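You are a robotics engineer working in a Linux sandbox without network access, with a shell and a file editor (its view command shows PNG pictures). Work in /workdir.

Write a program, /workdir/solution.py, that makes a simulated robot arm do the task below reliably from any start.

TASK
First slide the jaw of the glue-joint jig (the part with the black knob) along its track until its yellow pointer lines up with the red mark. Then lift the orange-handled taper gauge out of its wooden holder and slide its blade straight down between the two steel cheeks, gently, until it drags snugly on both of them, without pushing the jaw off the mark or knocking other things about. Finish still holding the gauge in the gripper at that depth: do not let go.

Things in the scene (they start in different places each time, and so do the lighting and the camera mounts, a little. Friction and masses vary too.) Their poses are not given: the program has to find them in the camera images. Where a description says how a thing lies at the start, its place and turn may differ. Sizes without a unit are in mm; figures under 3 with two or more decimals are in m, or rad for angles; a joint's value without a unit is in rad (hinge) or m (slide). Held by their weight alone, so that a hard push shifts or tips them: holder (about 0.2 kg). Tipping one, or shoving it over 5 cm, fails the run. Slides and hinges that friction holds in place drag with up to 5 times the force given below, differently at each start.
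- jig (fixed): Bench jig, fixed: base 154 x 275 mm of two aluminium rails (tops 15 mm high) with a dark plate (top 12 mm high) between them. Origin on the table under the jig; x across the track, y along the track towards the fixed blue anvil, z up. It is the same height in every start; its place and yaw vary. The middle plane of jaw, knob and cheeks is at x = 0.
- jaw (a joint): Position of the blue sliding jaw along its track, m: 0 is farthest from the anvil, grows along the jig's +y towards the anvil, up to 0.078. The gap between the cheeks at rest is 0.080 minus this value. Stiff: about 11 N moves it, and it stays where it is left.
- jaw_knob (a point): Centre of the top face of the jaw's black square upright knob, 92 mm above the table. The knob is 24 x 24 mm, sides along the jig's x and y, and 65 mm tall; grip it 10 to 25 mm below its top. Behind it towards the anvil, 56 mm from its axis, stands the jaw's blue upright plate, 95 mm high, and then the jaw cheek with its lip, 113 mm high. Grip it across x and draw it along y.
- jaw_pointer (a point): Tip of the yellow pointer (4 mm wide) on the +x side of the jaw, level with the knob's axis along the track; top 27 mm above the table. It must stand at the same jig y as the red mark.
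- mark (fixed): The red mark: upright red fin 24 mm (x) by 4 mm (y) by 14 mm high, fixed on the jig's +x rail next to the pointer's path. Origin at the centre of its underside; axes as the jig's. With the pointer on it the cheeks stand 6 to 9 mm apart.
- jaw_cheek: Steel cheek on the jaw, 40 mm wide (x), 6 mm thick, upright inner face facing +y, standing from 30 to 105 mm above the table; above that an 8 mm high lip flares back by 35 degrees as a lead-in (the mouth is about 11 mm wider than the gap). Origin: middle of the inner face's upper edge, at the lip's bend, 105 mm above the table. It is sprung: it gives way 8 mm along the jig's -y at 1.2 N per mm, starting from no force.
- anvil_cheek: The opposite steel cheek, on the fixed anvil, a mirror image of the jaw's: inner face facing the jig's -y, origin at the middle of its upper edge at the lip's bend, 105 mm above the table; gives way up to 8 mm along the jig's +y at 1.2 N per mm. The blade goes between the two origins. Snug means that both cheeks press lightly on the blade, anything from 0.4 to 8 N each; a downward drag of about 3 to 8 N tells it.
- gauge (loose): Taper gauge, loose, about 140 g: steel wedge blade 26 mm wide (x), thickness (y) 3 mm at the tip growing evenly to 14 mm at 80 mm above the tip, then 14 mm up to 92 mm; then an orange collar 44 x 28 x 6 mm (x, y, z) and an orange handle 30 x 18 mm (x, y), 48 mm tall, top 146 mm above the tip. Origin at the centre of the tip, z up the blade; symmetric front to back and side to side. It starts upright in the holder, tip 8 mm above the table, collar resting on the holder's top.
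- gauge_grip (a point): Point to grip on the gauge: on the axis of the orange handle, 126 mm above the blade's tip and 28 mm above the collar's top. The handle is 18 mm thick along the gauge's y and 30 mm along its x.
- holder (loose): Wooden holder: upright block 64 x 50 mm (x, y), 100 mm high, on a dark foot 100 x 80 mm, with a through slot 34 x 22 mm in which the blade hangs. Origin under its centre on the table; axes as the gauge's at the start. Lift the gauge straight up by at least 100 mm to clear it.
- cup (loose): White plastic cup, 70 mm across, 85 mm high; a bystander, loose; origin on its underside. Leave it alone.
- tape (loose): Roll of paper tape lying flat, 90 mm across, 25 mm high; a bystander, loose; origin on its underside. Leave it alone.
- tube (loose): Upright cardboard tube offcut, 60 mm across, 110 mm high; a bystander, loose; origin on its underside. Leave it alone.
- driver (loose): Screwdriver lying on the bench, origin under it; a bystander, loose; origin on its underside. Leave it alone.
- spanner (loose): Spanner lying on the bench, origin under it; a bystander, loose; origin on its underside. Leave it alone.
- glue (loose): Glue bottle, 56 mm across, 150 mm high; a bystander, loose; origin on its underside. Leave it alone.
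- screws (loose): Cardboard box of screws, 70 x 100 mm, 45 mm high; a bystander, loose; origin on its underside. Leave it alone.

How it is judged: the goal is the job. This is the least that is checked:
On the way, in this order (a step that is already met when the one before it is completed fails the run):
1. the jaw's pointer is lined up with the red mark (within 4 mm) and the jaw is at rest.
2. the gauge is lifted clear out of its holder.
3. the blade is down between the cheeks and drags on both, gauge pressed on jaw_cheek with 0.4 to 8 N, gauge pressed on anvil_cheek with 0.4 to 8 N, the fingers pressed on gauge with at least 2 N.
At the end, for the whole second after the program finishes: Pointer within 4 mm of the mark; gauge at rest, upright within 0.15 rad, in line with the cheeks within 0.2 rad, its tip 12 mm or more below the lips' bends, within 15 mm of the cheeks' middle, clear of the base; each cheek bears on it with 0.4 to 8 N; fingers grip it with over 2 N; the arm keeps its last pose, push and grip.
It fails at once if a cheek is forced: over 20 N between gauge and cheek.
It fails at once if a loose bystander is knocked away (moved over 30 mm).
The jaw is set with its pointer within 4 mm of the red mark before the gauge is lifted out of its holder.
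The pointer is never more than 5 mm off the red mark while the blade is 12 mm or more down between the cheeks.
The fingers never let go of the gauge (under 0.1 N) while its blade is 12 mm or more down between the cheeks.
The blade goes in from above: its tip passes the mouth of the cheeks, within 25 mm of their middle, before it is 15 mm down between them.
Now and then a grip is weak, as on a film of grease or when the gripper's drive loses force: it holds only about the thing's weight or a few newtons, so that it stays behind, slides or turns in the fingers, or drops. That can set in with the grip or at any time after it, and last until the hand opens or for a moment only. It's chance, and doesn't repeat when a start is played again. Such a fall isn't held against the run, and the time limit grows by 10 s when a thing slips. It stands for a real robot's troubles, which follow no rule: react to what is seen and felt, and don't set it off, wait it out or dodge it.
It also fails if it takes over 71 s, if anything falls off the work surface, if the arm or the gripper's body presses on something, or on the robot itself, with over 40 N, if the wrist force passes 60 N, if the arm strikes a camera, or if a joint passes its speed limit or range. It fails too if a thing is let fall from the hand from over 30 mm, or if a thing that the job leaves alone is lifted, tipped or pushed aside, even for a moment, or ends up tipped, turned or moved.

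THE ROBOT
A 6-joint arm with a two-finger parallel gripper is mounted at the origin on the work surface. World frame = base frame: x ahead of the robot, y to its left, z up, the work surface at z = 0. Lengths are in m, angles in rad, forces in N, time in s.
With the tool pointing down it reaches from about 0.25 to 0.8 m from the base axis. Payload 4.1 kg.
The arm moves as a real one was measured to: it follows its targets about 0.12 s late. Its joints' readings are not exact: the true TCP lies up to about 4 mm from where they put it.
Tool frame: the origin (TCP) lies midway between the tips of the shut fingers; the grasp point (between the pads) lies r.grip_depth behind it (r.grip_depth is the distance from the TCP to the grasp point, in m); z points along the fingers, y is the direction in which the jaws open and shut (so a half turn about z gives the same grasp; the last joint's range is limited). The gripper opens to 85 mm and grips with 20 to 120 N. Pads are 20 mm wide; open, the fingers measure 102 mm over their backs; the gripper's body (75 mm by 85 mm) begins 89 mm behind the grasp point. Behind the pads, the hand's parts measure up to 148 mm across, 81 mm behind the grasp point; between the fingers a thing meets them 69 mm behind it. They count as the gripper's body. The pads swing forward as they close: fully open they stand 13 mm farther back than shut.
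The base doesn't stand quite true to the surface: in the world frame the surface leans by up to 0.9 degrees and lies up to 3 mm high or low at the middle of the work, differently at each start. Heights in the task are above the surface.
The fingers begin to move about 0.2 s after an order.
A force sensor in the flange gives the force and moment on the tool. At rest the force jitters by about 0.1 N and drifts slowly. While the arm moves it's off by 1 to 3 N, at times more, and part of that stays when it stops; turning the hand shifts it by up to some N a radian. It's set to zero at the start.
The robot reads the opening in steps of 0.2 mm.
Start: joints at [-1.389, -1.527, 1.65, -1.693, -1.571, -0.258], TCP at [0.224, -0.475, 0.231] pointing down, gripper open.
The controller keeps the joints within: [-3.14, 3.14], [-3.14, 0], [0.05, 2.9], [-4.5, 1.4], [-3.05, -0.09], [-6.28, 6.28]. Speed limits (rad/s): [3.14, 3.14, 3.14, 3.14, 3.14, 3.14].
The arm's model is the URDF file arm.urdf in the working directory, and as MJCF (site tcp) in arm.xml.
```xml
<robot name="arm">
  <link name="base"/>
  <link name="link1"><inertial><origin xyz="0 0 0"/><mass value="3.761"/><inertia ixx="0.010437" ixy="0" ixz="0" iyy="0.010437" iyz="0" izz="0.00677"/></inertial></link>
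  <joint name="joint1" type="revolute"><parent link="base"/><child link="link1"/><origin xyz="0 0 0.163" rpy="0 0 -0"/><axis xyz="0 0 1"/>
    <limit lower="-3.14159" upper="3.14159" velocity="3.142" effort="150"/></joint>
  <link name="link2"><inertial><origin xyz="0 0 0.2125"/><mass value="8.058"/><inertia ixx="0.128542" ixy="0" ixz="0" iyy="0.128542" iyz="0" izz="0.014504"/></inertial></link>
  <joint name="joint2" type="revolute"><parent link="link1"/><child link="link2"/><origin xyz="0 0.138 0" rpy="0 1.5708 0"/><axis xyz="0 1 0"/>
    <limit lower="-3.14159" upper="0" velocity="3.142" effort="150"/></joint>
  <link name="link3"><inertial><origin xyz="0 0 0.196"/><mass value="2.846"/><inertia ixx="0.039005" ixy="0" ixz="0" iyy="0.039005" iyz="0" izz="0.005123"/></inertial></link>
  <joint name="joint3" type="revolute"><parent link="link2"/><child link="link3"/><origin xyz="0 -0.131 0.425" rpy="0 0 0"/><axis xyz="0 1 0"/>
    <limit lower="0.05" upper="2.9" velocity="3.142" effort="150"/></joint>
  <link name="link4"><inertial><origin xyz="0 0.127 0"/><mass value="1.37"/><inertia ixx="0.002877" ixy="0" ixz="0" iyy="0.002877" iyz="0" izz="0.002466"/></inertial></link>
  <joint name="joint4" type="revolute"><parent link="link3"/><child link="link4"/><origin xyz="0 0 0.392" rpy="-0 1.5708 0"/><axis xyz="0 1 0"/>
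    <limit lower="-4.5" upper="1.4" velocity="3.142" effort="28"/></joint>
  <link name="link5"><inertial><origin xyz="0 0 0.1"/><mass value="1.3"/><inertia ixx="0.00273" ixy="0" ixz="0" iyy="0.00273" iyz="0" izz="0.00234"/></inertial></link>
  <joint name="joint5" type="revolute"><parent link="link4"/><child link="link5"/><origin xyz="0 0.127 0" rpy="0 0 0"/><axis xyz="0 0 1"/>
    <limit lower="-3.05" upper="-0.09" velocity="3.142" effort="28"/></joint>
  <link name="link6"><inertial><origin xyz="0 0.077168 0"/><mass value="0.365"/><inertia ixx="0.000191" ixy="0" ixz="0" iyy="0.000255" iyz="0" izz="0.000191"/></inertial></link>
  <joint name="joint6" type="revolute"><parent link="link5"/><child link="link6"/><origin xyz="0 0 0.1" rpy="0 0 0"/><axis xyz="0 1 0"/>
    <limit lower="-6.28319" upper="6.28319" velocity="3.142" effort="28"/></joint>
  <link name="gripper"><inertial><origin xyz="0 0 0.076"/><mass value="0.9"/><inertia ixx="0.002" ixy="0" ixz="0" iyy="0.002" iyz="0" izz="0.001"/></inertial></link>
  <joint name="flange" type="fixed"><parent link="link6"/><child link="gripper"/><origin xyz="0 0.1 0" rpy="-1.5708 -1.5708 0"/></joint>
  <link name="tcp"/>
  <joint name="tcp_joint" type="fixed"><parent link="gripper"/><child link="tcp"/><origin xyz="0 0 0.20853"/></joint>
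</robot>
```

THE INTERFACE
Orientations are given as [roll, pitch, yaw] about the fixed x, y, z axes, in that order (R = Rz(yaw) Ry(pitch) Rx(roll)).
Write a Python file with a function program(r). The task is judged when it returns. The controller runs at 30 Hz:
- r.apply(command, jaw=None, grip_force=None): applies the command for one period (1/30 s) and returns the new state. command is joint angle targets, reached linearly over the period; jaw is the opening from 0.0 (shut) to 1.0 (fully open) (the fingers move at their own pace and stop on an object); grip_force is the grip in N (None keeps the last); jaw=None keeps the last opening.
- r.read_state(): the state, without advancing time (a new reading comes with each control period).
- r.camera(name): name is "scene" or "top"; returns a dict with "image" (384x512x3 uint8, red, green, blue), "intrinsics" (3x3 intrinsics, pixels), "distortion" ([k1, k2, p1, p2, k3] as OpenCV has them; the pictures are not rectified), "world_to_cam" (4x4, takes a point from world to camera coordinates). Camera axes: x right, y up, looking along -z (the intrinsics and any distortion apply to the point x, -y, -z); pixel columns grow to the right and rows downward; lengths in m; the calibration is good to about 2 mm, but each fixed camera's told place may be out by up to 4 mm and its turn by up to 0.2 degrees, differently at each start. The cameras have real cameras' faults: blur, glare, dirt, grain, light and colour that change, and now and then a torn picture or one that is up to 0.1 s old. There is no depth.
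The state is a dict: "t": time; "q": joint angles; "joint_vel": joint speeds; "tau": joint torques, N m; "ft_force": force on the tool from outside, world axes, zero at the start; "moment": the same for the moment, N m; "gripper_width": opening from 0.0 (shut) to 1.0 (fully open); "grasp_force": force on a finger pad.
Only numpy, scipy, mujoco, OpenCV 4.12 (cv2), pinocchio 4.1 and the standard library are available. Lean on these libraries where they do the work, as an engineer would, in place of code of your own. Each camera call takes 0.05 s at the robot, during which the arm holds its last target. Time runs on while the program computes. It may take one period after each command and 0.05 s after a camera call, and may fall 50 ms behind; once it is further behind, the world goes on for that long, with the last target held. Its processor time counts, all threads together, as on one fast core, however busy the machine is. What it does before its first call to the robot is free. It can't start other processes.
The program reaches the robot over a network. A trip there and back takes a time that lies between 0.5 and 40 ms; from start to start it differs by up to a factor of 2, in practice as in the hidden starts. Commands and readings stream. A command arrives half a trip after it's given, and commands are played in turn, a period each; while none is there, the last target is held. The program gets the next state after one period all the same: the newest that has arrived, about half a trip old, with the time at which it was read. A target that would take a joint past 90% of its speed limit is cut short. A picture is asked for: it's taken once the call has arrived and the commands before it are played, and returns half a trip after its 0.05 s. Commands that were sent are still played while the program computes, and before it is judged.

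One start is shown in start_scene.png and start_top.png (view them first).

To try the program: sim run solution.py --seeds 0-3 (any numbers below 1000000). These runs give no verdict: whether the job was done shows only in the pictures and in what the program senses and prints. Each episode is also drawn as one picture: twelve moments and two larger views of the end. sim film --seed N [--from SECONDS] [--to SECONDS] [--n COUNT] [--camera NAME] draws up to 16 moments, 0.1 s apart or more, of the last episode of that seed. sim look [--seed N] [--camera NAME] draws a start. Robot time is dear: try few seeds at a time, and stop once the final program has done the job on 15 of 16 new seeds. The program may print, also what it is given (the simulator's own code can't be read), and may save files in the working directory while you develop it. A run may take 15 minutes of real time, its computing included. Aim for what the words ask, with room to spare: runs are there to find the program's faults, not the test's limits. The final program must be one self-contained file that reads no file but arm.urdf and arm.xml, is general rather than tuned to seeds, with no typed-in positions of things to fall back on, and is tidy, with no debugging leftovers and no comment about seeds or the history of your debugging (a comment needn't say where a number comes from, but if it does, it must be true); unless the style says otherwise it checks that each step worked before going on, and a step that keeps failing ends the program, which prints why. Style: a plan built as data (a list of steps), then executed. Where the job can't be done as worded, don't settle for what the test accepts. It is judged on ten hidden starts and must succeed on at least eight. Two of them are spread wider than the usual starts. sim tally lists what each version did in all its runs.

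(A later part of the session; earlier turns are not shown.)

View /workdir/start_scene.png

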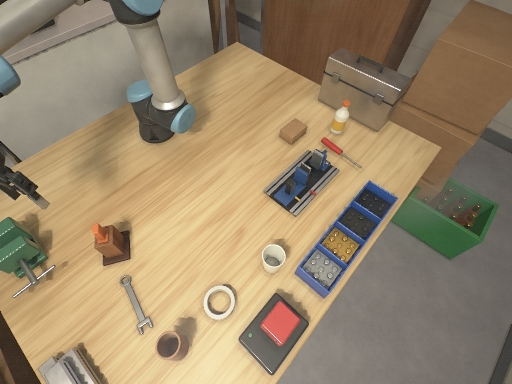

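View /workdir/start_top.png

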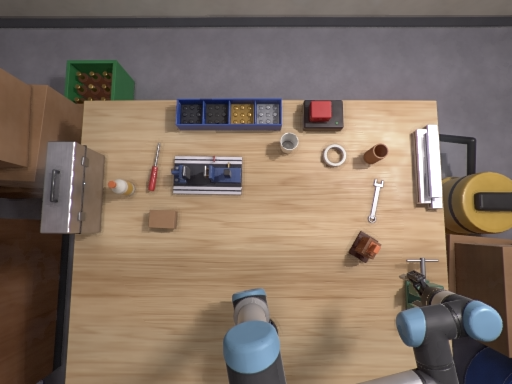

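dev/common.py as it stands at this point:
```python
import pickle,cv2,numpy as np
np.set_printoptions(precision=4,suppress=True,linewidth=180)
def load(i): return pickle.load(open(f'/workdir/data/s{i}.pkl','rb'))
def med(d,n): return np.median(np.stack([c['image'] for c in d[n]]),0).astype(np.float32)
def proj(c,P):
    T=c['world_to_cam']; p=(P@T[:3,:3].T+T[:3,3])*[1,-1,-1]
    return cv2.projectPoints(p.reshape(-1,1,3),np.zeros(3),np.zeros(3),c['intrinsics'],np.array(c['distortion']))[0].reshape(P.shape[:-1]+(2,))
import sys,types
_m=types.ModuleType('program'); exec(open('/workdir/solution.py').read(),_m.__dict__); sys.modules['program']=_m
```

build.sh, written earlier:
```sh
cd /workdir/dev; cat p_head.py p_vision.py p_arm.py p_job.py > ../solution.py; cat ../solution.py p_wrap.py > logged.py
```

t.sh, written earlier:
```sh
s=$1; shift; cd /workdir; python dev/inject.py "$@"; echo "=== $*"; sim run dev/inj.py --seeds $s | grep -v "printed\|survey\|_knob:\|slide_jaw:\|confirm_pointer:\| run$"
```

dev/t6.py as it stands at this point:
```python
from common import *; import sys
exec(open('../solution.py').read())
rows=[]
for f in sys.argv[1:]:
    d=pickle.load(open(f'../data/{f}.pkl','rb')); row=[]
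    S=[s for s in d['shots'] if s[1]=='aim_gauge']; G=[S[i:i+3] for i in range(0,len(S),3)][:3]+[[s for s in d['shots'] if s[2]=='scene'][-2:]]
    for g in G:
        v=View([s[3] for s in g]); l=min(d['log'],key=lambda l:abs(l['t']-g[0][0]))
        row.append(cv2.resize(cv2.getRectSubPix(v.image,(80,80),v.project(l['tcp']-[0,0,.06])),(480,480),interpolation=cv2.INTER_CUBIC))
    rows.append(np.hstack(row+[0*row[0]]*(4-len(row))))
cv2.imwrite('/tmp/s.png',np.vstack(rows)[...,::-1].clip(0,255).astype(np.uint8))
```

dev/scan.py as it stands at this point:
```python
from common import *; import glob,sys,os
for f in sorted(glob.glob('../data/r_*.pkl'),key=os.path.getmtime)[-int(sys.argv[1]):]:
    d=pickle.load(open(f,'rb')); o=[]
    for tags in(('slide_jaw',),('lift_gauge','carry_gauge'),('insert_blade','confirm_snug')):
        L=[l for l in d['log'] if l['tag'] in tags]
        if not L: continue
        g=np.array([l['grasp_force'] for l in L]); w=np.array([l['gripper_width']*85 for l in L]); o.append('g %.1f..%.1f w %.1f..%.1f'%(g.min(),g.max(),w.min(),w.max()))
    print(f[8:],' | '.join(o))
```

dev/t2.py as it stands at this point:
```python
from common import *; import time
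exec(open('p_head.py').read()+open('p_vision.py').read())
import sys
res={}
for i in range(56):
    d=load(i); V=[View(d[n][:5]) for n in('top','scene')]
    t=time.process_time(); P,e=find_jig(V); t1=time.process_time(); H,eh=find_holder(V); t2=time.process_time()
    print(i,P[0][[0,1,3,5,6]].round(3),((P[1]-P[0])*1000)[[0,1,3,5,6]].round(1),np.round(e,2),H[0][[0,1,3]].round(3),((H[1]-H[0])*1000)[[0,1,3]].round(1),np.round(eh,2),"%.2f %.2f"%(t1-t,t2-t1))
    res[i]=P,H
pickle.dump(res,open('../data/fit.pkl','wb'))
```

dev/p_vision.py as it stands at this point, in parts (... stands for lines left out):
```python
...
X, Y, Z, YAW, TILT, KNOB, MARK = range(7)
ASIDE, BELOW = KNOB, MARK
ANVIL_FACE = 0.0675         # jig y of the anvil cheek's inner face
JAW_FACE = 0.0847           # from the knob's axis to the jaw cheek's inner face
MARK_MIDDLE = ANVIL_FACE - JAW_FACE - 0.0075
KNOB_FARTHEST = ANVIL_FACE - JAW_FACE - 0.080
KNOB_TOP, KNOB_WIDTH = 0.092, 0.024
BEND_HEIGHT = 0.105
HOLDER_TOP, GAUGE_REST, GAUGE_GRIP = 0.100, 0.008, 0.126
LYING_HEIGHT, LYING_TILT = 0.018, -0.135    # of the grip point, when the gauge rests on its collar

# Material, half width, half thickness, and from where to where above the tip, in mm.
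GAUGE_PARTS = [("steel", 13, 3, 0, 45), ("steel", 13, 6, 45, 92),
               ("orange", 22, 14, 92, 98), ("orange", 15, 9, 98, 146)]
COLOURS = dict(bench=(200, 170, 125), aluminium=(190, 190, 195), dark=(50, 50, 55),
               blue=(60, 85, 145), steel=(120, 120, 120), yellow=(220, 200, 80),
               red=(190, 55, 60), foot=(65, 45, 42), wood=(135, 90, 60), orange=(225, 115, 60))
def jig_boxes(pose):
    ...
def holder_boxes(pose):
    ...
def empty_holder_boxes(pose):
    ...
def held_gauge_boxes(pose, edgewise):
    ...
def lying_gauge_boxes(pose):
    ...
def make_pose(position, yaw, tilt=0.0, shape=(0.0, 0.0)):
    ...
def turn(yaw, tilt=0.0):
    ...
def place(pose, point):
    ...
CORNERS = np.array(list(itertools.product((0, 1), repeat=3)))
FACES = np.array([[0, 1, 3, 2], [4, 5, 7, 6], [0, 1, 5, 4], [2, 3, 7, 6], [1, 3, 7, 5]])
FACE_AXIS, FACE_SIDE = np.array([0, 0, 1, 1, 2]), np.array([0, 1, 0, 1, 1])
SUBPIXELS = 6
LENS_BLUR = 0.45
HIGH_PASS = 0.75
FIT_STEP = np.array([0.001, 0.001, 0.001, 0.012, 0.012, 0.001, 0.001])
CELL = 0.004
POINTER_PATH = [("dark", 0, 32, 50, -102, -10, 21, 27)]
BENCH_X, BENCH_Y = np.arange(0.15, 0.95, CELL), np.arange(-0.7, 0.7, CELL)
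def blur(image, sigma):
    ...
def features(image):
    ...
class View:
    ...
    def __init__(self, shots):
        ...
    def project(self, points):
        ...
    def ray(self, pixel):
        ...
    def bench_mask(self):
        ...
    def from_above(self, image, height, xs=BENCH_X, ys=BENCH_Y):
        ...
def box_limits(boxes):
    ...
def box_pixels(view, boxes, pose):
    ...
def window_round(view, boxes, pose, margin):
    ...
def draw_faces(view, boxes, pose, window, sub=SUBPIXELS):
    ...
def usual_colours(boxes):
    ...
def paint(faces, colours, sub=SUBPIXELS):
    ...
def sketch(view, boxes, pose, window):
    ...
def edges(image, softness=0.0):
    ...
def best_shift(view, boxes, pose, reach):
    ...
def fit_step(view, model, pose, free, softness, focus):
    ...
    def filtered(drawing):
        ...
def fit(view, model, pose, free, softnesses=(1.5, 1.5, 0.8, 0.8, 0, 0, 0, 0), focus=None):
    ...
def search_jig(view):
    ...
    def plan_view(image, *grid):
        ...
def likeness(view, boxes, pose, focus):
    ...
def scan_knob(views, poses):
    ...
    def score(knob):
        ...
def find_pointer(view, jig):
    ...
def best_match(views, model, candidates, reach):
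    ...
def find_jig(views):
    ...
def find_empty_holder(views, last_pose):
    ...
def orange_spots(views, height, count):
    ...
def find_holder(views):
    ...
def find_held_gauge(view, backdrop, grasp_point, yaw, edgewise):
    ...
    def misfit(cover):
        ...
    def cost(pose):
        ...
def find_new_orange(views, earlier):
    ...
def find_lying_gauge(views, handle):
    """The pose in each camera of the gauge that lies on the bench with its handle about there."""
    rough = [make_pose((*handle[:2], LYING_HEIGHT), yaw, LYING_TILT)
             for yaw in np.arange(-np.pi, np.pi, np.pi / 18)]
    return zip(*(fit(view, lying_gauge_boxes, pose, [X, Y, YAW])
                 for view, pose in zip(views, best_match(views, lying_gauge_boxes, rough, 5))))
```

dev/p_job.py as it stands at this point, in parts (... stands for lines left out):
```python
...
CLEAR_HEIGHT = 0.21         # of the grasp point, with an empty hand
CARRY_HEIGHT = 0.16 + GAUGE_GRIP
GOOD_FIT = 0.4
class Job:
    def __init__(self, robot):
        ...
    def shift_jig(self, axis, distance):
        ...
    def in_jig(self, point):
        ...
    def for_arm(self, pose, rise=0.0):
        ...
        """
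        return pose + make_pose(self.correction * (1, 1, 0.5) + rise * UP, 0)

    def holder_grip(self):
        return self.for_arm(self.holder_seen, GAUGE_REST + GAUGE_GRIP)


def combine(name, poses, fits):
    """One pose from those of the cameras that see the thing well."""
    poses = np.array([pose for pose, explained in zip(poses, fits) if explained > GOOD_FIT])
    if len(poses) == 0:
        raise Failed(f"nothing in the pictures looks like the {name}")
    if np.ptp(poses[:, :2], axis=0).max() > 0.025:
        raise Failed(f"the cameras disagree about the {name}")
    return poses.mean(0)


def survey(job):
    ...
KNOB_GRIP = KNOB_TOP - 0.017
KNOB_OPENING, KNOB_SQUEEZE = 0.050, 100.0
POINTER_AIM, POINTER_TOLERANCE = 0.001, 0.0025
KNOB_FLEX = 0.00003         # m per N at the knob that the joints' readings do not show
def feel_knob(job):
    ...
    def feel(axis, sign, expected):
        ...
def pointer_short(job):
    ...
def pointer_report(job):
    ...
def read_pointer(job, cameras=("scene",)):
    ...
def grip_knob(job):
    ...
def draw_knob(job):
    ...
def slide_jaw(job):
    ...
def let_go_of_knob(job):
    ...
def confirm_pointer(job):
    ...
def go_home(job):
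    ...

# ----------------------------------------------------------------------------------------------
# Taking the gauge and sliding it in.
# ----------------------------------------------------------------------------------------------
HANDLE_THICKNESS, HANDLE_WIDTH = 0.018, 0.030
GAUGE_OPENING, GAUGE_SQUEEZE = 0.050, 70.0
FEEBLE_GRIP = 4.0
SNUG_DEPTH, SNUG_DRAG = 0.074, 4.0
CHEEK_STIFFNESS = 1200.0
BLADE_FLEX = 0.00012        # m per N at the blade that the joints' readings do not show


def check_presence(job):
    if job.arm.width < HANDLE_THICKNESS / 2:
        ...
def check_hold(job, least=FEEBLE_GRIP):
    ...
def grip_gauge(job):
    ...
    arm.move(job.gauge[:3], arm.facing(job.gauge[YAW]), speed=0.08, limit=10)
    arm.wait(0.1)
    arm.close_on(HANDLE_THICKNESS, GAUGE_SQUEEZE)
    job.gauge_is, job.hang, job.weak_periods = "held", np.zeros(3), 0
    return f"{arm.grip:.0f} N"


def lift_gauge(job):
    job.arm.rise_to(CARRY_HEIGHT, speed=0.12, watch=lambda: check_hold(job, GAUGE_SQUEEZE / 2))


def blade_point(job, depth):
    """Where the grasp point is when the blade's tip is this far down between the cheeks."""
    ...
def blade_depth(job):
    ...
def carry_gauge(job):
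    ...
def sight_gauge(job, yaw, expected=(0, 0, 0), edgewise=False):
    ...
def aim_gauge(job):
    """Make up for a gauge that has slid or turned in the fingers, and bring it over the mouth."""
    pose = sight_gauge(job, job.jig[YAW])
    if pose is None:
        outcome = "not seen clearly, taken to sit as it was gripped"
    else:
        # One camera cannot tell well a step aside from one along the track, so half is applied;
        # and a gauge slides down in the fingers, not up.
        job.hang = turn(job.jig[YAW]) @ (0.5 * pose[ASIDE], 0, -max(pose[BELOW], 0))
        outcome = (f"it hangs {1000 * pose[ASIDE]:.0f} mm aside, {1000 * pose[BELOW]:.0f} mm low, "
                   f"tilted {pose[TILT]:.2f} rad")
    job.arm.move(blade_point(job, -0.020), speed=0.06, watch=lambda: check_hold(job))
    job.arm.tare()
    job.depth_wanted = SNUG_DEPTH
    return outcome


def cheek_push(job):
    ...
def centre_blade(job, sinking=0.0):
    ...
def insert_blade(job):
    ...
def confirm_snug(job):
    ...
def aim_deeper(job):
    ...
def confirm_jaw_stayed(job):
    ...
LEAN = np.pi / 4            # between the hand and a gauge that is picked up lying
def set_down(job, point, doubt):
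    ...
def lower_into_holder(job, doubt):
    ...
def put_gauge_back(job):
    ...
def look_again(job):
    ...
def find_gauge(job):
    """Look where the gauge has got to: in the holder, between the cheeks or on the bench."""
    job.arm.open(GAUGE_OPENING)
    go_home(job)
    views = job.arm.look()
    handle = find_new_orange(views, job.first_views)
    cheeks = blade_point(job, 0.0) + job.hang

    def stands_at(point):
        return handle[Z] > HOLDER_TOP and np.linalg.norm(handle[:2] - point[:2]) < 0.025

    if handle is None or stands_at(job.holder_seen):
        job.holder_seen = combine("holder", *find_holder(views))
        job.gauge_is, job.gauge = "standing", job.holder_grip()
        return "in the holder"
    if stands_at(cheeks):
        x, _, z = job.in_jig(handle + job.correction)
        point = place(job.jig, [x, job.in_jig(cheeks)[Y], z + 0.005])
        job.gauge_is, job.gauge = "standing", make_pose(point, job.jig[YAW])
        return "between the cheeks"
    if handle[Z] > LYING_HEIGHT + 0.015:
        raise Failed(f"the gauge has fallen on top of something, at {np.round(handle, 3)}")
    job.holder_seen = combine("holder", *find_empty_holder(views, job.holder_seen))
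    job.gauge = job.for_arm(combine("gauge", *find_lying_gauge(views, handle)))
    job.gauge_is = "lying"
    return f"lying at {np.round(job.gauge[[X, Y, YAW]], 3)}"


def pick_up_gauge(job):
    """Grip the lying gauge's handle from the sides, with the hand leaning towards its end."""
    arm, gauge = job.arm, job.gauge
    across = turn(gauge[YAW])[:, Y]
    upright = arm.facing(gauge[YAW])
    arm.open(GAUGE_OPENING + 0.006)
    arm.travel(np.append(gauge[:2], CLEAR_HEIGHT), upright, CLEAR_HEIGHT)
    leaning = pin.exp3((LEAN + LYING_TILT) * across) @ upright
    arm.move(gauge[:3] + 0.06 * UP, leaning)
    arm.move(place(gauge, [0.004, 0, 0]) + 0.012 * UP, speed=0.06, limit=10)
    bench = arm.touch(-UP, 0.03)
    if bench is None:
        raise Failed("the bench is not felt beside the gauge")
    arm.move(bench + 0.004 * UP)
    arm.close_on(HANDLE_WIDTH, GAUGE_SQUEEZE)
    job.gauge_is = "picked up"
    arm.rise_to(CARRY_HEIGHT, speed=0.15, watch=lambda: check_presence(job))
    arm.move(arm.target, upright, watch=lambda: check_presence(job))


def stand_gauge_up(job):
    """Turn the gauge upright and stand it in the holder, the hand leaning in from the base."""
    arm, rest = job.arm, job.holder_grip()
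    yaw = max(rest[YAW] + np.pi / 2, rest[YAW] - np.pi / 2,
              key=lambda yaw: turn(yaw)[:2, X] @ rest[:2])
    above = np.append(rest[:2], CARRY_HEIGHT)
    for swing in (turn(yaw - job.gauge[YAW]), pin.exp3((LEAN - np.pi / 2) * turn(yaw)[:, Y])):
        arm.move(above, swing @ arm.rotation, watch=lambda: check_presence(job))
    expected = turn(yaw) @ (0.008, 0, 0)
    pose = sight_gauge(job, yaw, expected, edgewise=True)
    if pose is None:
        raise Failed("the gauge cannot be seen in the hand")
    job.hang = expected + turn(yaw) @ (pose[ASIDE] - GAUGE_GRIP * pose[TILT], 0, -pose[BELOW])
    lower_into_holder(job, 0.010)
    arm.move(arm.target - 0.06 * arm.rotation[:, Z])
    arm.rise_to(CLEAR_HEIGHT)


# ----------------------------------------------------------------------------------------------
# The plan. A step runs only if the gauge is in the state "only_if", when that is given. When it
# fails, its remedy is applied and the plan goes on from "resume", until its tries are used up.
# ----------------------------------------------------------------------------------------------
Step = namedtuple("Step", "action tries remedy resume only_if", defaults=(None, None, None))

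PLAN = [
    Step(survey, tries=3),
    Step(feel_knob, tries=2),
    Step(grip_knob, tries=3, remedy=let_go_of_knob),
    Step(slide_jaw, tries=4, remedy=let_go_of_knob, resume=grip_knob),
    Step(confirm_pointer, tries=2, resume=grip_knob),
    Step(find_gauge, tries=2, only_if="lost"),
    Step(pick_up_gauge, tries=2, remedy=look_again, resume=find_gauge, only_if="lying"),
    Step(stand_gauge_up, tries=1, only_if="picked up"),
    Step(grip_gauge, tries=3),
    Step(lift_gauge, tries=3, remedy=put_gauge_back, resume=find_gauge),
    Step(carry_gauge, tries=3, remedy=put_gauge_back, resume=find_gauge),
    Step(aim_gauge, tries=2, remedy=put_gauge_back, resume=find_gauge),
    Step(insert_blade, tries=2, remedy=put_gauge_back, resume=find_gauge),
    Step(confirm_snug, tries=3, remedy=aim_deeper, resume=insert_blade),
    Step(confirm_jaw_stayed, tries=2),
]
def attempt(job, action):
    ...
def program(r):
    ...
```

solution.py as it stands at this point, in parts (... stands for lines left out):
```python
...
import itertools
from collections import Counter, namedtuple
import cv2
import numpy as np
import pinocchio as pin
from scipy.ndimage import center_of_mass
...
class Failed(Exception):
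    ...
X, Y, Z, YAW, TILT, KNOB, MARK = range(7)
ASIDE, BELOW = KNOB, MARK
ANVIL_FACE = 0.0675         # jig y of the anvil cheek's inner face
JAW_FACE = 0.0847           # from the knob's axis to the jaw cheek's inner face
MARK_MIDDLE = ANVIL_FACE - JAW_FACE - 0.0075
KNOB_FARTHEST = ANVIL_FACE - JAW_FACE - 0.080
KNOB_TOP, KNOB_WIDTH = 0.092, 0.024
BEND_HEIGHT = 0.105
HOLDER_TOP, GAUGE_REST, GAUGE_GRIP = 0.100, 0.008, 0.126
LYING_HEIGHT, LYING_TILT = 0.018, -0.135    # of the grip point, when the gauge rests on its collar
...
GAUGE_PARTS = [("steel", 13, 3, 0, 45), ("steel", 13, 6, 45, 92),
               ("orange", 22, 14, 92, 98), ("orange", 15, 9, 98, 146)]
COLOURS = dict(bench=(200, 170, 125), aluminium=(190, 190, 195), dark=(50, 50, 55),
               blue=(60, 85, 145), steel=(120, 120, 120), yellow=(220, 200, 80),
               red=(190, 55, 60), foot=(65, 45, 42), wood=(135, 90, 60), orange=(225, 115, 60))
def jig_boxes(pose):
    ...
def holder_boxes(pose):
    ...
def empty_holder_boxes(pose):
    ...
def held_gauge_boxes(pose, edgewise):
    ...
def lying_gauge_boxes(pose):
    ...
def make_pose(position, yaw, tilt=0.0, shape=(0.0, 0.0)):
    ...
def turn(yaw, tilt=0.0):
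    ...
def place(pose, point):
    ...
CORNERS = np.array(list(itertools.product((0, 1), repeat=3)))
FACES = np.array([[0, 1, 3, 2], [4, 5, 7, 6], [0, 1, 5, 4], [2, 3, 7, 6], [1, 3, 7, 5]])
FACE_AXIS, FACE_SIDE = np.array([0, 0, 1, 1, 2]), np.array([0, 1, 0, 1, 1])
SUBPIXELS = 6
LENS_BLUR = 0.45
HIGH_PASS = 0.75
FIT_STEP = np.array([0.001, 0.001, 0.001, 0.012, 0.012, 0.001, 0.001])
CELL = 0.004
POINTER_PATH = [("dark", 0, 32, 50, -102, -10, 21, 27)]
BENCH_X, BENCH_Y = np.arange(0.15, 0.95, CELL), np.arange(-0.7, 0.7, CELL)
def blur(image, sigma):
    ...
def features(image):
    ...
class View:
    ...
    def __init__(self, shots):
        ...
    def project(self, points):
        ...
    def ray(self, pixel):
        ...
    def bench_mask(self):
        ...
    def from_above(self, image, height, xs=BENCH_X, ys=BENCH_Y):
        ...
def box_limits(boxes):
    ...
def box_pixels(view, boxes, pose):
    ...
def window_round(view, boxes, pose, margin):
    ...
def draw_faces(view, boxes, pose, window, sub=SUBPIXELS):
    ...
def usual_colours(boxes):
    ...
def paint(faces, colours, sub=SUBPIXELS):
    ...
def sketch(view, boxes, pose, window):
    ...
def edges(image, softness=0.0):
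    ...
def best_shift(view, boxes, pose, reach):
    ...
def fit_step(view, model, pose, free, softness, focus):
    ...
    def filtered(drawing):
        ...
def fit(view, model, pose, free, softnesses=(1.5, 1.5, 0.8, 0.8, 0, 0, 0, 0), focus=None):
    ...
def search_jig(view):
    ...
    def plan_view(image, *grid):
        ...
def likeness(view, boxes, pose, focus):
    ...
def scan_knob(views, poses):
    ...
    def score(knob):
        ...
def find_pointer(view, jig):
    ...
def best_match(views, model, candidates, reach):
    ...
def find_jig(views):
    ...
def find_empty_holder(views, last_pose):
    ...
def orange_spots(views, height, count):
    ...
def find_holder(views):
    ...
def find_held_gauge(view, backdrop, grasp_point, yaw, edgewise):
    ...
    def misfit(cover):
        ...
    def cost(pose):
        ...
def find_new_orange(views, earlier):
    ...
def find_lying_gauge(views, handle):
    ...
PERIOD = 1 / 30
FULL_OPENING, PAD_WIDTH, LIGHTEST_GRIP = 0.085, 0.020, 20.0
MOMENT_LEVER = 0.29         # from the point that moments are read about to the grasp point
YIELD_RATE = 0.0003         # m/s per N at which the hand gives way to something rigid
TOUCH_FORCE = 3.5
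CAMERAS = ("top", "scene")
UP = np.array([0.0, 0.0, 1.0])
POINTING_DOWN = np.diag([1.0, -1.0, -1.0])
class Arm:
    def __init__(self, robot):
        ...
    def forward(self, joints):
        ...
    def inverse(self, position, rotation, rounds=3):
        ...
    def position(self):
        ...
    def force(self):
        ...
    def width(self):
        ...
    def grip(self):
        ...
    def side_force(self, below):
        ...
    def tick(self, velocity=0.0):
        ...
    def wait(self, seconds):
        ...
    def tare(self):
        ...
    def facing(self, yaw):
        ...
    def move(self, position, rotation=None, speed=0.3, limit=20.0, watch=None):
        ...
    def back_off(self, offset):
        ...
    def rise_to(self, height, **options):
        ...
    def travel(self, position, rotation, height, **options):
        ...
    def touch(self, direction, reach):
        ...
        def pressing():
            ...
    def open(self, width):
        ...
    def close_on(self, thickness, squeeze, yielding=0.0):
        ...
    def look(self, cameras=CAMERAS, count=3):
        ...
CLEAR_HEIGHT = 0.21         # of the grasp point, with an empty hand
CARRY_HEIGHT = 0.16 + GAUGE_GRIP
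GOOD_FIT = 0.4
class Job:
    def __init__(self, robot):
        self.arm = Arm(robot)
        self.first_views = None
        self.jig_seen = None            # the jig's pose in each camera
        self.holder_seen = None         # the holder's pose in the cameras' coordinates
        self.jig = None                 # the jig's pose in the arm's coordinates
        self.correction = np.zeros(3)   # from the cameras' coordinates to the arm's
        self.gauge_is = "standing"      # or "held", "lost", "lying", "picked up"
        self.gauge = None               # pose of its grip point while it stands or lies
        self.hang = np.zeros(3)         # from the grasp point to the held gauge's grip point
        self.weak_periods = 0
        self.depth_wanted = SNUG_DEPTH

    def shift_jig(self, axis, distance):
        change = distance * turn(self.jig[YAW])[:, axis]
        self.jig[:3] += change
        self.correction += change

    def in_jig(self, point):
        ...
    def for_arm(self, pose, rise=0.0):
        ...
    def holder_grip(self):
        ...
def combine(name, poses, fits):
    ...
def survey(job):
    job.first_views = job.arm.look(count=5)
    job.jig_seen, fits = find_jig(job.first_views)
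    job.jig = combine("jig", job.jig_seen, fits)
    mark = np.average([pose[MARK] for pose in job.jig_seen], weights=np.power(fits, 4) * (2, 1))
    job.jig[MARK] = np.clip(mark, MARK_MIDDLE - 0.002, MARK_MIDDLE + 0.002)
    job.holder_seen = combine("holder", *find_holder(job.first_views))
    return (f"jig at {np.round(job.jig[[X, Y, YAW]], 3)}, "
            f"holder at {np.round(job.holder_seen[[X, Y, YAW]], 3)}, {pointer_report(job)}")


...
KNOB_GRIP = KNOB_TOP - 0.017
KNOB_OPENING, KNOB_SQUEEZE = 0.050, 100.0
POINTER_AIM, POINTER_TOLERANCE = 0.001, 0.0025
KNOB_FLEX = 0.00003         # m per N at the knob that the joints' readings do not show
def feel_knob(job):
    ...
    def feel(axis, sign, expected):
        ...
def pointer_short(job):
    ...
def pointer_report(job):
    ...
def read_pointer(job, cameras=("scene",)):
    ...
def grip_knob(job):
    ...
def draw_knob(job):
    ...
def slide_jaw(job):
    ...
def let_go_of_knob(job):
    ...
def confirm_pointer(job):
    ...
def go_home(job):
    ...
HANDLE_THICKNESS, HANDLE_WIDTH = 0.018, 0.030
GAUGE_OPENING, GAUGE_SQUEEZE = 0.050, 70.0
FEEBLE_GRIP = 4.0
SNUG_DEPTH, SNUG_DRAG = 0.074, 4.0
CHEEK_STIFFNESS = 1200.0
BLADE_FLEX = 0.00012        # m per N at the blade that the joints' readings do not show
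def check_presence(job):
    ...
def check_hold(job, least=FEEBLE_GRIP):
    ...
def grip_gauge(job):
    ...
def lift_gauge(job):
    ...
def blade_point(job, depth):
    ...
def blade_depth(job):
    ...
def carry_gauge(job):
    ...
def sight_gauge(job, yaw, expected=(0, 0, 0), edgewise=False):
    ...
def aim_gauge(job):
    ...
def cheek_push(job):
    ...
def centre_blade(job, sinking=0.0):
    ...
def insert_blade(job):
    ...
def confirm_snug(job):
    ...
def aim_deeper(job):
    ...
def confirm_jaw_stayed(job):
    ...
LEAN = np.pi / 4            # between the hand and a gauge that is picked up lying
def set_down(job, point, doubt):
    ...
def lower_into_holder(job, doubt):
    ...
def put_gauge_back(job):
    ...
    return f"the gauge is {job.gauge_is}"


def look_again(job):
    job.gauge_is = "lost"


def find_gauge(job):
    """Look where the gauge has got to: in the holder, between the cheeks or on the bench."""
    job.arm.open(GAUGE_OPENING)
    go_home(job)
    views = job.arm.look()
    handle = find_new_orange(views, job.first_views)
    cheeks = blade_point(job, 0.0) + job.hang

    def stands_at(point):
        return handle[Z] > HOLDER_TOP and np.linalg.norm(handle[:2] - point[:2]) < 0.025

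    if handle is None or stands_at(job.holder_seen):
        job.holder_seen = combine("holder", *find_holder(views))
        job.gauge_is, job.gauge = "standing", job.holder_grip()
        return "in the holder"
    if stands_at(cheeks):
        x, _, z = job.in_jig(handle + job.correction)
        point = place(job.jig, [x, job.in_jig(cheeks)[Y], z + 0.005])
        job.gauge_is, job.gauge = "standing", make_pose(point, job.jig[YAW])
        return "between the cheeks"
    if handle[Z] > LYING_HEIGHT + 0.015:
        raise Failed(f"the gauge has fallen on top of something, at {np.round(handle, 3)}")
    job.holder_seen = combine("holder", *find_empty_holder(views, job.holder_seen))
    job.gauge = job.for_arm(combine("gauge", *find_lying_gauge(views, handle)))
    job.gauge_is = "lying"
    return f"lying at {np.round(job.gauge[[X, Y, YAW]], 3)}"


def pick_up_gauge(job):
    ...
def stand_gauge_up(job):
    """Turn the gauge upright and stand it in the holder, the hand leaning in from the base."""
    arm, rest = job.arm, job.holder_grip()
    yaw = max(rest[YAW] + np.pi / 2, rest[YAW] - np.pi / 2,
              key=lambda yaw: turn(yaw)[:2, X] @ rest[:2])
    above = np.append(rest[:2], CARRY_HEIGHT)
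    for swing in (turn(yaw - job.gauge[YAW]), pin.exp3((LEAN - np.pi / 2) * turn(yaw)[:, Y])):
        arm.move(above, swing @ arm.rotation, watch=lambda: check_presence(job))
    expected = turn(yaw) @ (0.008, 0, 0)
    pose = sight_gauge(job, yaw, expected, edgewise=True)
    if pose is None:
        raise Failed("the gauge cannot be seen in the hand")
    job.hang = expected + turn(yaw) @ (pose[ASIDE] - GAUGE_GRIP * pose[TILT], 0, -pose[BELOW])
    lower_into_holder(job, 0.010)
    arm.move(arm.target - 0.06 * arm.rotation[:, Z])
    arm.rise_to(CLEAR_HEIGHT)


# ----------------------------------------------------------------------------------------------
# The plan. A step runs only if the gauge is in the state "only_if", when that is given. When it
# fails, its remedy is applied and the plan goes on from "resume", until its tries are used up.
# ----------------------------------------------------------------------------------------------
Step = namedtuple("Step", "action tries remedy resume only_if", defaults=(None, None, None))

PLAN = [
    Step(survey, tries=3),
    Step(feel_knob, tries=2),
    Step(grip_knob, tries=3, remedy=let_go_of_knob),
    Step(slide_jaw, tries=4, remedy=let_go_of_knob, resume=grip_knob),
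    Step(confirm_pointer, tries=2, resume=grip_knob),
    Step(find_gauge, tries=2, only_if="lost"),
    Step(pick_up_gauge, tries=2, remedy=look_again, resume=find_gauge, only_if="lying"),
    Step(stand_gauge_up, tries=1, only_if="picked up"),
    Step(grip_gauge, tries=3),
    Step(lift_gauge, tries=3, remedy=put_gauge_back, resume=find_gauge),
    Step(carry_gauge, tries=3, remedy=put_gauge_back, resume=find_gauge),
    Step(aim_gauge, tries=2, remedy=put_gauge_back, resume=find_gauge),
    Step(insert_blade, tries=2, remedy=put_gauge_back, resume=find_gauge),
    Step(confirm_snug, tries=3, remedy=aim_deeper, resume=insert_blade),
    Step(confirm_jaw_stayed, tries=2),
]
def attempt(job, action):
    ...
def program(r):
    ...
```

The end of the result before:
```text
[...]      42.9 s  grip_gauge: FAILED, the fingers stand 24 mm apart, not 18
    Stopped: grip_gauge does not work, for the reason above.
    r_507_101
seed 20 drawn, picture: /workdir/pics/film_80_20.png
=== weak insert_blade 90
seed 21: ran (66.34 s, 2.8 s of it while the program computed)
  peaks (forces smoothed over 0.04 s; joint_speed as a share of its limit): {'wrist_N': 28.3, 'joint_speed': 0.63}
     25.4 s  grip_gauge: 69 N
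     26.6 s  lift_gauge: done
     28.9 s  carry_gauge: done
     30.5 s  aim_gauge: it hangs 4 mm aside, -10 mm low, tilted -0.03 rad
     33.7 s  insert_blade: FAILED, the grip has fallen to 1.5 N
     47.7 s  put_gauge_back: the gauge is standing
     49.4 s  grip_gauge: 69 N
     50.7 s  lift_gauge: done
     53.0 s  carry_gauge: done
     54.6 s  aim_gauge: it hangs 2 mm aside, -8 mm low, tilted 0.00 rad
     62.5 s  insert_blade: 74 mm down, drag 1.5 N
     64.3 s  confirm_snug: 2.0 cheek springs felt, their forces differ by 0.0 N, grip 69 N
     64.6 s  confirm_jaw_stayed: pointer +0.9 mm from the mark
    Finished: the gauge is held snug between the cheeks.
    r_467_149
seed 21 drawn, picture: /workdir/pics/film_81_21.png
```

```bash
cd /workdir/dev; cat > t7.py <<'E'
from common import *; import sys
exec(open('../solution.py').read())
rows=[]
for f in sys.argv[1:]:
    d=pickle.load(open(f'../data/{f}.pkl','rb')); row=[]; job=d['job']
    S=[s for s in d['shots'] if s[1]=='find_gauge']; V=[View([s[3] for s in S[i:i+3]]) for i in(0,3)]
    h=find_new_orange(V,job['first_views']); print(h,job['correction'],job['gauge'],list(find_lying_gauge(V,h)))
    E=[View([s[3] for s in d['shots'] if s[2]=='scene'][-2:])]
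    for v in V+E: row.append(cv2.resize(cv2.getRectSubPix(v.image,(80,80),v.project(h)),(600,600),interpolation=cv2.INTER_CUBIC))
    rows.append(np.hstack(row))
cv2.imwrite('/tmp/s.png',np.vstack(rows)[...,::-1].clip(0,255).astype(np.uint8))
E
python t7.py r_470_213 r_507_101
```

View /tmp/s.png

```text
[0.4565 0.0417 0.0169] [-0.0023 -0.0016 -0.0002] [ 0.3831 -0.3619  0.1339 -0.0604  0.      0.      0.    ] [(array([ 0.4579,  0.0493,  0.018 ,  1.6269, -0.135 ,  0.    ,  0.    ]), array([ 0.4545,  0.0504,  0.018 ,  1.5725, -0.135 ,  0.    ,  0.    ])), (np.float64(0.33316369532540613), np.float64(0.25238955437524924))]
[0.5098 0.167  0.1229] [-0.0036  0.0054 -0.0002] [0.5061 0.1706 0.1277 0.01   0.     0.     0.    ] [(array([ 0.5133,  0.1737,  0.018 ,  1.3537, -0.135 ,  0.    ,  0.    ]), array([ 0.5479,  0.1685,  0.018 ,  1.3495, -0.135 ,  0.    ,  0.    ])), (np.float64(0.14365362887921795), np.float64(0.19813615302122867))]
```

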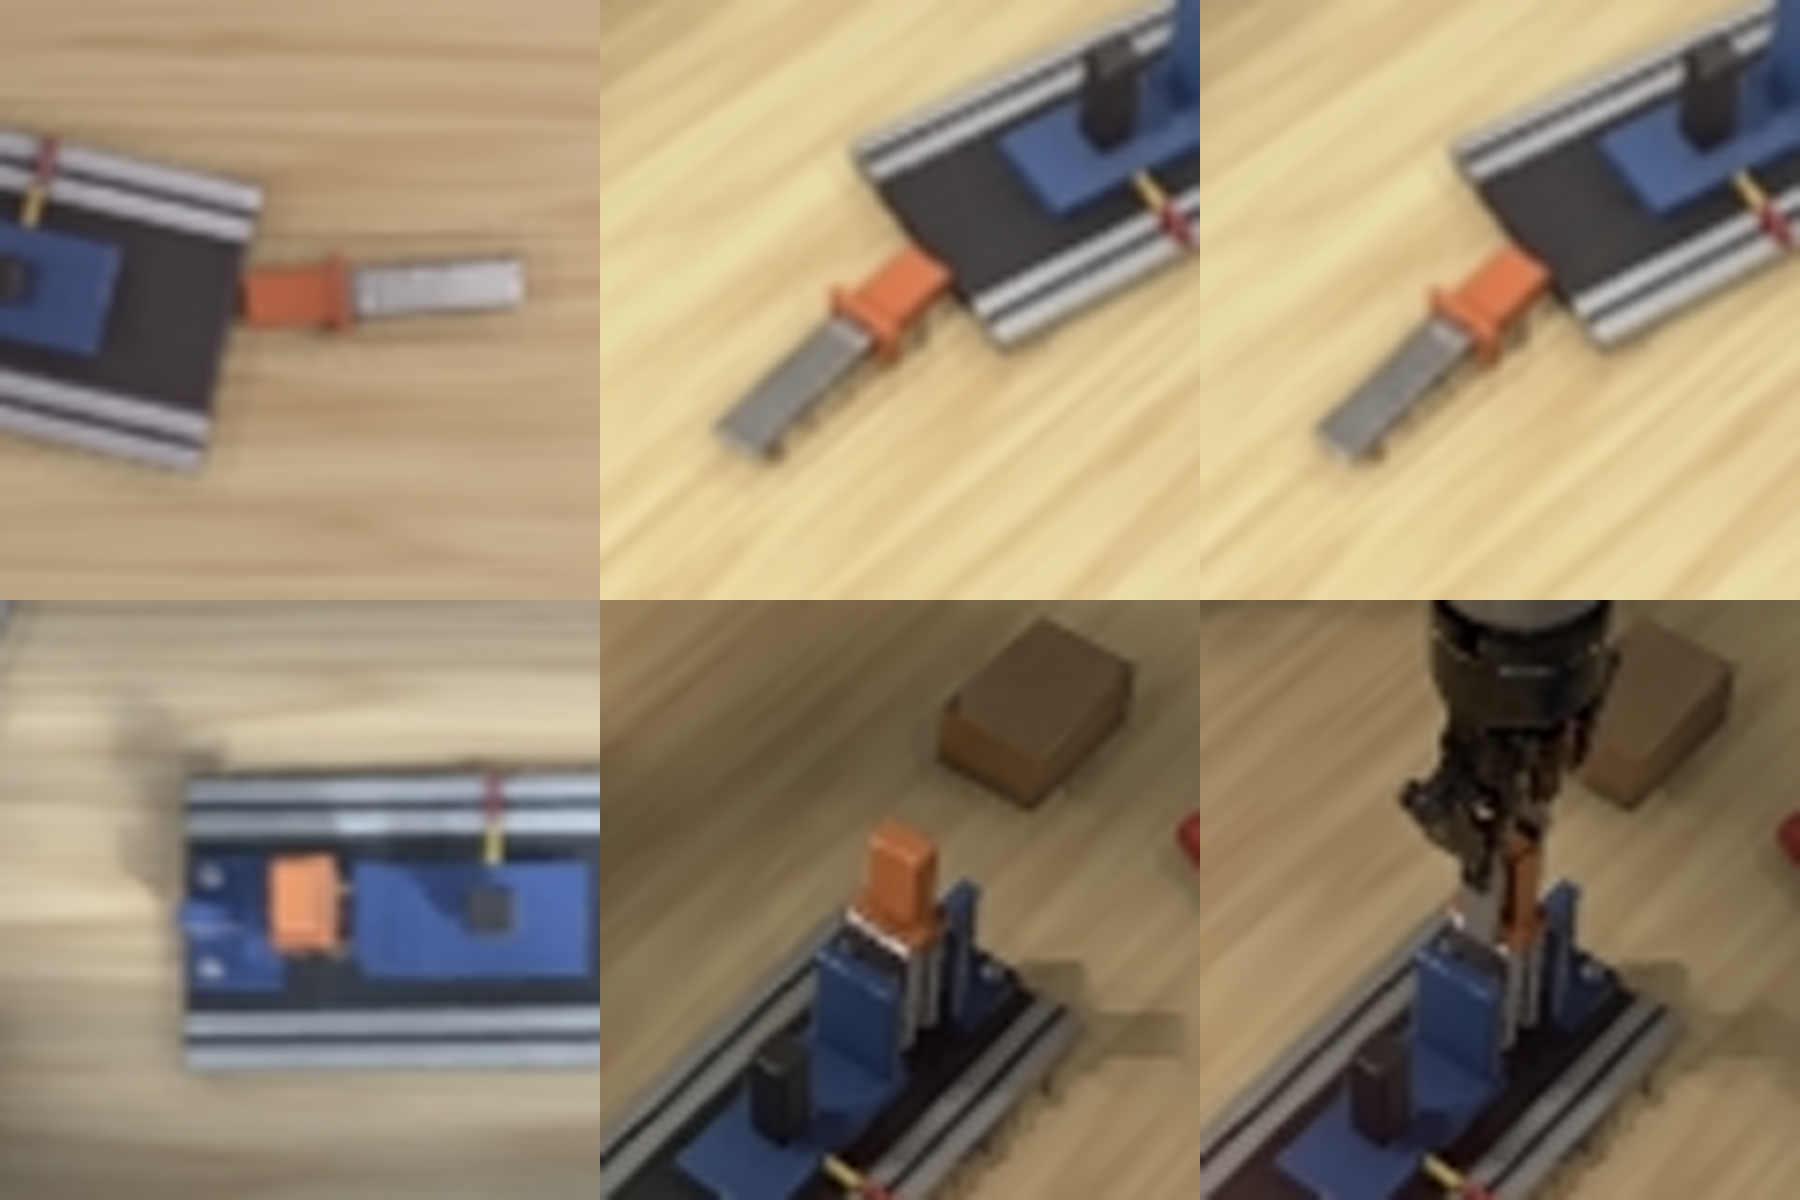

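```bash
cd /workdir/dev; cat > t8.py <<'E'
from common import *; import sys,glob,os
exec(open('../solution.py').read())
row=[]
for f in sorted(glob.glob('../data/r_*.pkl'),key=os.path.getmtime):
    d=pickle.load(open(f,'rb')); job=d['job']; J=d['J']
    S=[s for s in d['shots'] if s[1]=='aim_gauge']
    if not S or 'first_views' not in job: continue
    g=S[-3:]; v=View([s[3] for s in g]); l=min(d['log'],key=lambda l:abs(l['t']-g[0][0])); R=turn(J[3])
    off=job['jig_seen'][1][:3]-J[:3]
    e=(d['log'][-1]['tcp']-l['tcp'])@R[:,1]
    p,ex=find_held_gauge(v,job['first_views'][1],l['tcp']+off,J[3],False)
    p2,ex2=find_held_gauge(v,job['first_views'][1],l['tcp']+off-0*e*R[:,1]-R[:,1]*((l['tcp']-J[:3])@R[:,1]-(ANVIL_FACE+J[KNOB]+JAW_FACE)/2+e),J[3],False)
    print(f[8:],'e %.1f'%(e*1000),p[4:]*[1,1e3,1e3],round(ex,2),p2[4:]*[1,1e3,1e3],round(ex2,2),job['correction']*1000)
    im=cv2.resize(cv2.getRectSubPix(v.image,(36,66),v.project(l['tcp']+off-[0,0,.05])),(36*8,66*8),interpolation=cv2.INTER_CUBIC)
    c=v.project(l['tcp']+off-[0,0,.05])
    for b in box_pixels(v,held_gauge_boxes(p,False),p)[:4]:
        cv2.polylines(im,[cv2.convexHull(((b-c+[18,33])*8).astype(np.int32))],True,(0,255,0))
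    row.append(im)
row=row[:12]+[0*row[0]]*(12-len(row))
cv2.imwrite('/tmp/s.png',np.vstack([np.hstack(row[:6]),np.hstack(row[6:])])[...,::-1].clip(0,255).astype(np.uint8))
E
python t8.py
```

View /tmp/s.png

```text
r_588_103.pkl e -1.7 [0. 2. 4.] 0.35 [0. 2. 6.] 0.34 [-2.2599  1.1628 -2.4342]
r_524_-26.pkl e 0.0 [ 0.  2. -4.] 0.28 [ 0.  2. -4.] 0.28 [-0.5847 -0.1311  0.2615]
r_559_259.pkl e -0.6 [ 0.  4. -6.] 0.43 [-0.025  2.    -4.   ] 0.42 [-5.7457  2.5829  0.0721]
r_603_251.pkl e -0.7 [ 0.  4. -2.] 0.45 [-0.025  0.    -2.   ] 0.43 [-2.9405 -0.4945  0.1999]
r_606_43.pkl e -0.1 [ 0.025  6.    10.   ] 0.42 [ 0.025  6.    10.   ] 0.42 [-2.1199  2.995   2.6011]
r_595_97.pkl e -1.1 [-0.025 -2.     0.   ] 0.49 [0. 0. 2.] 0.49 [-1.281  -1.8231  1.4307]
r_446_12.pkl e -0.8 [ 0.  6. -4.] 0.18 [ 0.  4. -2.] 0.19 [-4.9851  0.5757 -0.1962]
r_507_101.pkl e 0.1 [ -0.025   0.    -10.   ] 0.24 [ -0.025   0.    -10.   ] 0.24 [-3.6416  5.4141 -0.1999]
r_467_149.pkl e -1.0 [ 0.  2. -8.] 0.32 [ 0.025  4.    -8.   ] 0.32 [-2.0582 -2.456   1.8025]
```

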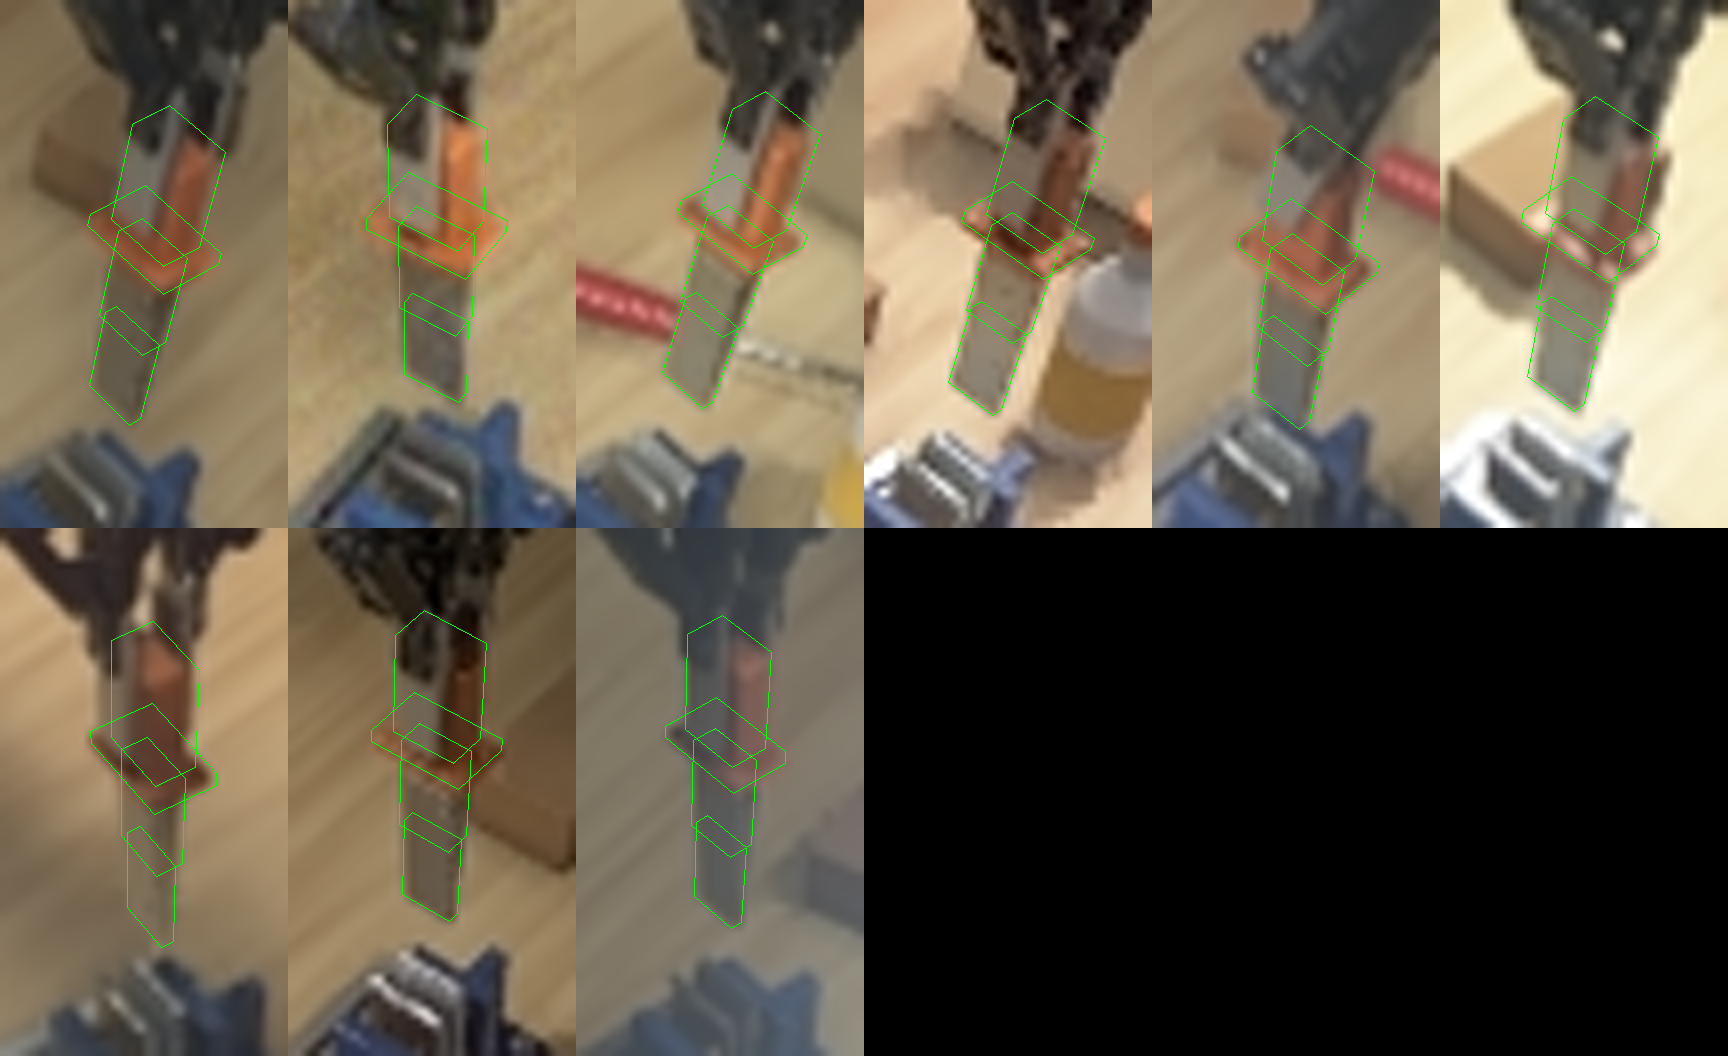

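```bash
cd /workdir/dev; python - <<'E'
s=open('p_vision.py').read()
s=s.replace("LYING_HEIGHT, LYING_TILT = 0.018, -0.135    # of the grip point, when the gauge rests on its collar","LYING_HEIGHT = 0.014        # of the gauge's axis when it lies on its collar")
s=s.replace("yaw, LYING_TILT)","yaw)")
open('p_vision.py','w').write(s)
s=open('p_job.py').read()
s=s.replace("pin.exp3((LEAN + LYING_TILT) * across) @ upright","pin.exp3(LEAN * across) @ upright")
s=s.replace("def combine(name, poses, fits):","def combine(name, poses, fits, least=GOOD_FIT):").replace("if explained > GOOD_FIT])","if explained > least])")
s=s.replace('''combine("gauge", *find_lying_gauge(views, handle))''','''combine("gauge", *find_lying_gauge(views, handle), least=0.2)''')
s=s.replace("z + 0.005])","z + 0.022])").replace("handle[Z] > LYING_HEIGHT + 0.015","handle[Z] > LYING_HEIGHT + 0.02")
s=s.replace("arm.move(place(gauge, [0.004, 0, 0]) + 0.012 * UP,","arm.move(place(gauge, [0.006, 0, 0.022]),").replace("turn(yaw) @ (0.008, 0, 0)","turn(yaw) @ (0.010, 0, 0)")
s=s.replace('''        # One camera cannot tell well a step aside from one along the track, so half is applied;
        # and a gauge slides down in the fingers, not up.
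''','''        # One camera tells a step aside poorly from one along the track, so half of it is applied.
        # The collar keeps the gauge from sitting much higher than it should.
''').replace("-max(pose[BELOW], 0))","-max(pose[BELOW], -0.007))").replace("SNUG_DEPTH, SNUG_DRAG = 0.074","SNUG_DEPTH, SNUG_DRAG = 0.073")
s=s.replace('''def lift_gauge(job):''','''def aim_higher(job):
    """Fingers that stand too far apart have closed on the collar."""
    if job.arm.width > HANDLE_THICKNESS + 0.003:
        job.gauge[Z] += 0.008
    elif job.arm.width < HANDLE_THICKNESS / 2:
        look_again(job)


def lift_gauge(job):''').replace("Step(grip_gauge, tries=3)","Step(grip_gauge, tries=3, remedy=aim_higher, resume=find_gauge)")
open('p_job.py','w').write(s)
E
sh build.sh; sh t.sh 19 drop carry_gauge 28 12 0.04; sh t.sh 20 drop insert_blade 30 12 0.04; sh t.sh 25 drop carry_gauge 14 12 0.04
```

```text
=== drop carry_gauge 28 12 0.04
seed 19: stopped at 71.00 s: out of time (71.0 s, 2.33 s of it while the program computed)
  peaks (forces smoothed over 0.04 s; joint_speed as a share of its limit): {'wrist_N': 24.37, 'joint_speed': 0.67}
     24.7 s  grip_gauge: 69 N
     26.0 s  lift_gauge: done
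     27.4 s  carry_gauge: FAILED, the grip has fallen to 0.0 N
     27.8 s  put_gauge_back: the gauge is lost
     31.9 s  find_gauge: lying at [0.452 0.046 1.781]
     42.7 s  pick_up_gauge: done
     55.5 s  stand_gauge_up: done
     59.7 s  grip_gauge: 69 N
     61.0 s  lift_gauge: done
     63.6 s  carry_gauge: done
     65.2 s  aim_gauge: it hangs 4 mm aside, 0 mm low, tilted -0.03 rad
seed 19 drawn, picture: /workdir/pics/film_82_19.png
=== drop insert_blade 30 12 0.04
seed 20: ran (53.6 s, 1.65 s of it while the program computed)
  peaks (forces smoothed over 0.04 s; joint_speed as a share of its limit): {'wrist_N': 22.05, 'joint_speed': 0.63}
     23.4 s  grip_gauge: 69 N
     24.8 s  lift_gauge: done
     27.1 s  carry_gauge: done
     28.9 s  aim_gauge: it hangs 0 mm aside, -10 mm low, tilted -0.03 rad
     30.4 s  insert_blade: FAILED, the grip has fallen to 0.0 N
     30.8 s  put_gauge_back: the gauge is lost
     34.2 s  find_gauge: between the cheeks
     39.0 s  grip_gauge: 69 N
     40.2 s  lift_gauge: done
     40.4 s  carry_gauge: done
     42.1 s  aim_gauge: it hangs 4 mm aside, -6 mm low, tilted 0.03 rad
     49.9 s  insert_blade: 73 mm down, drag 1.5 N
     51.7 s  confirm_snug: 2.0 cheek springs felt, their forces differ by 0.0 N, grip 69 N
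     52.0 s  confirm_jaw_stayed: pointer +0.4 mm from the mark
    Finished: the gauge is held snug between the cheeks.
    r_507_101
seed 20 drawn, picture: /workdir/pics/film_83_20.png
=== drop carry_gauge 14 12 0.04
seed 25: stopped at 71.00 s: out of time (71.0 s, 3.3 s of it while the program computed)
  peaks (forces smoothed over 0.04 s; joint_speed as a share of its limit): {'wrist_N': 25.52, 'joint_speed': 0.65}
     23.7 s  grip_gauge: 69 N
     24.9 s  lift_gauge: done
     25.9 s  carry_gauge: FAILED, the grip has fallen to 0.0 N
     26.3 s  put_gauge_back: the gauge is lost
     29.7 s  find_gauge: lying at [ 0.448 -0.243  1.216]
     40.2 s  pick_up_gauge: done
     52.5 s  stand_gauge_up: done
     56.4 s  grip_gauge: 69 N
     57.6 s  lift_gauge: done
     59.2 s  carry_gauge: done
     61.1 s  aim_gauge: it hangs 4 mm aside, -6 mm low, tilted 0.00 rad
     68.8 s  insert_blade: 73 mm down, drag 1.3 N
     70.7 s  confirm_snug: 2.1 cheek springs felt, their forces differ by 0.1 N, grip 69 N
     70.9 s  confirm_jaw_stayed: pointer -0.1 mm from the mark
    Finished: the gauge is held snug between the cheeks.
seed 25 drawn, picture: /workdir/pics/film_84_25.png
```

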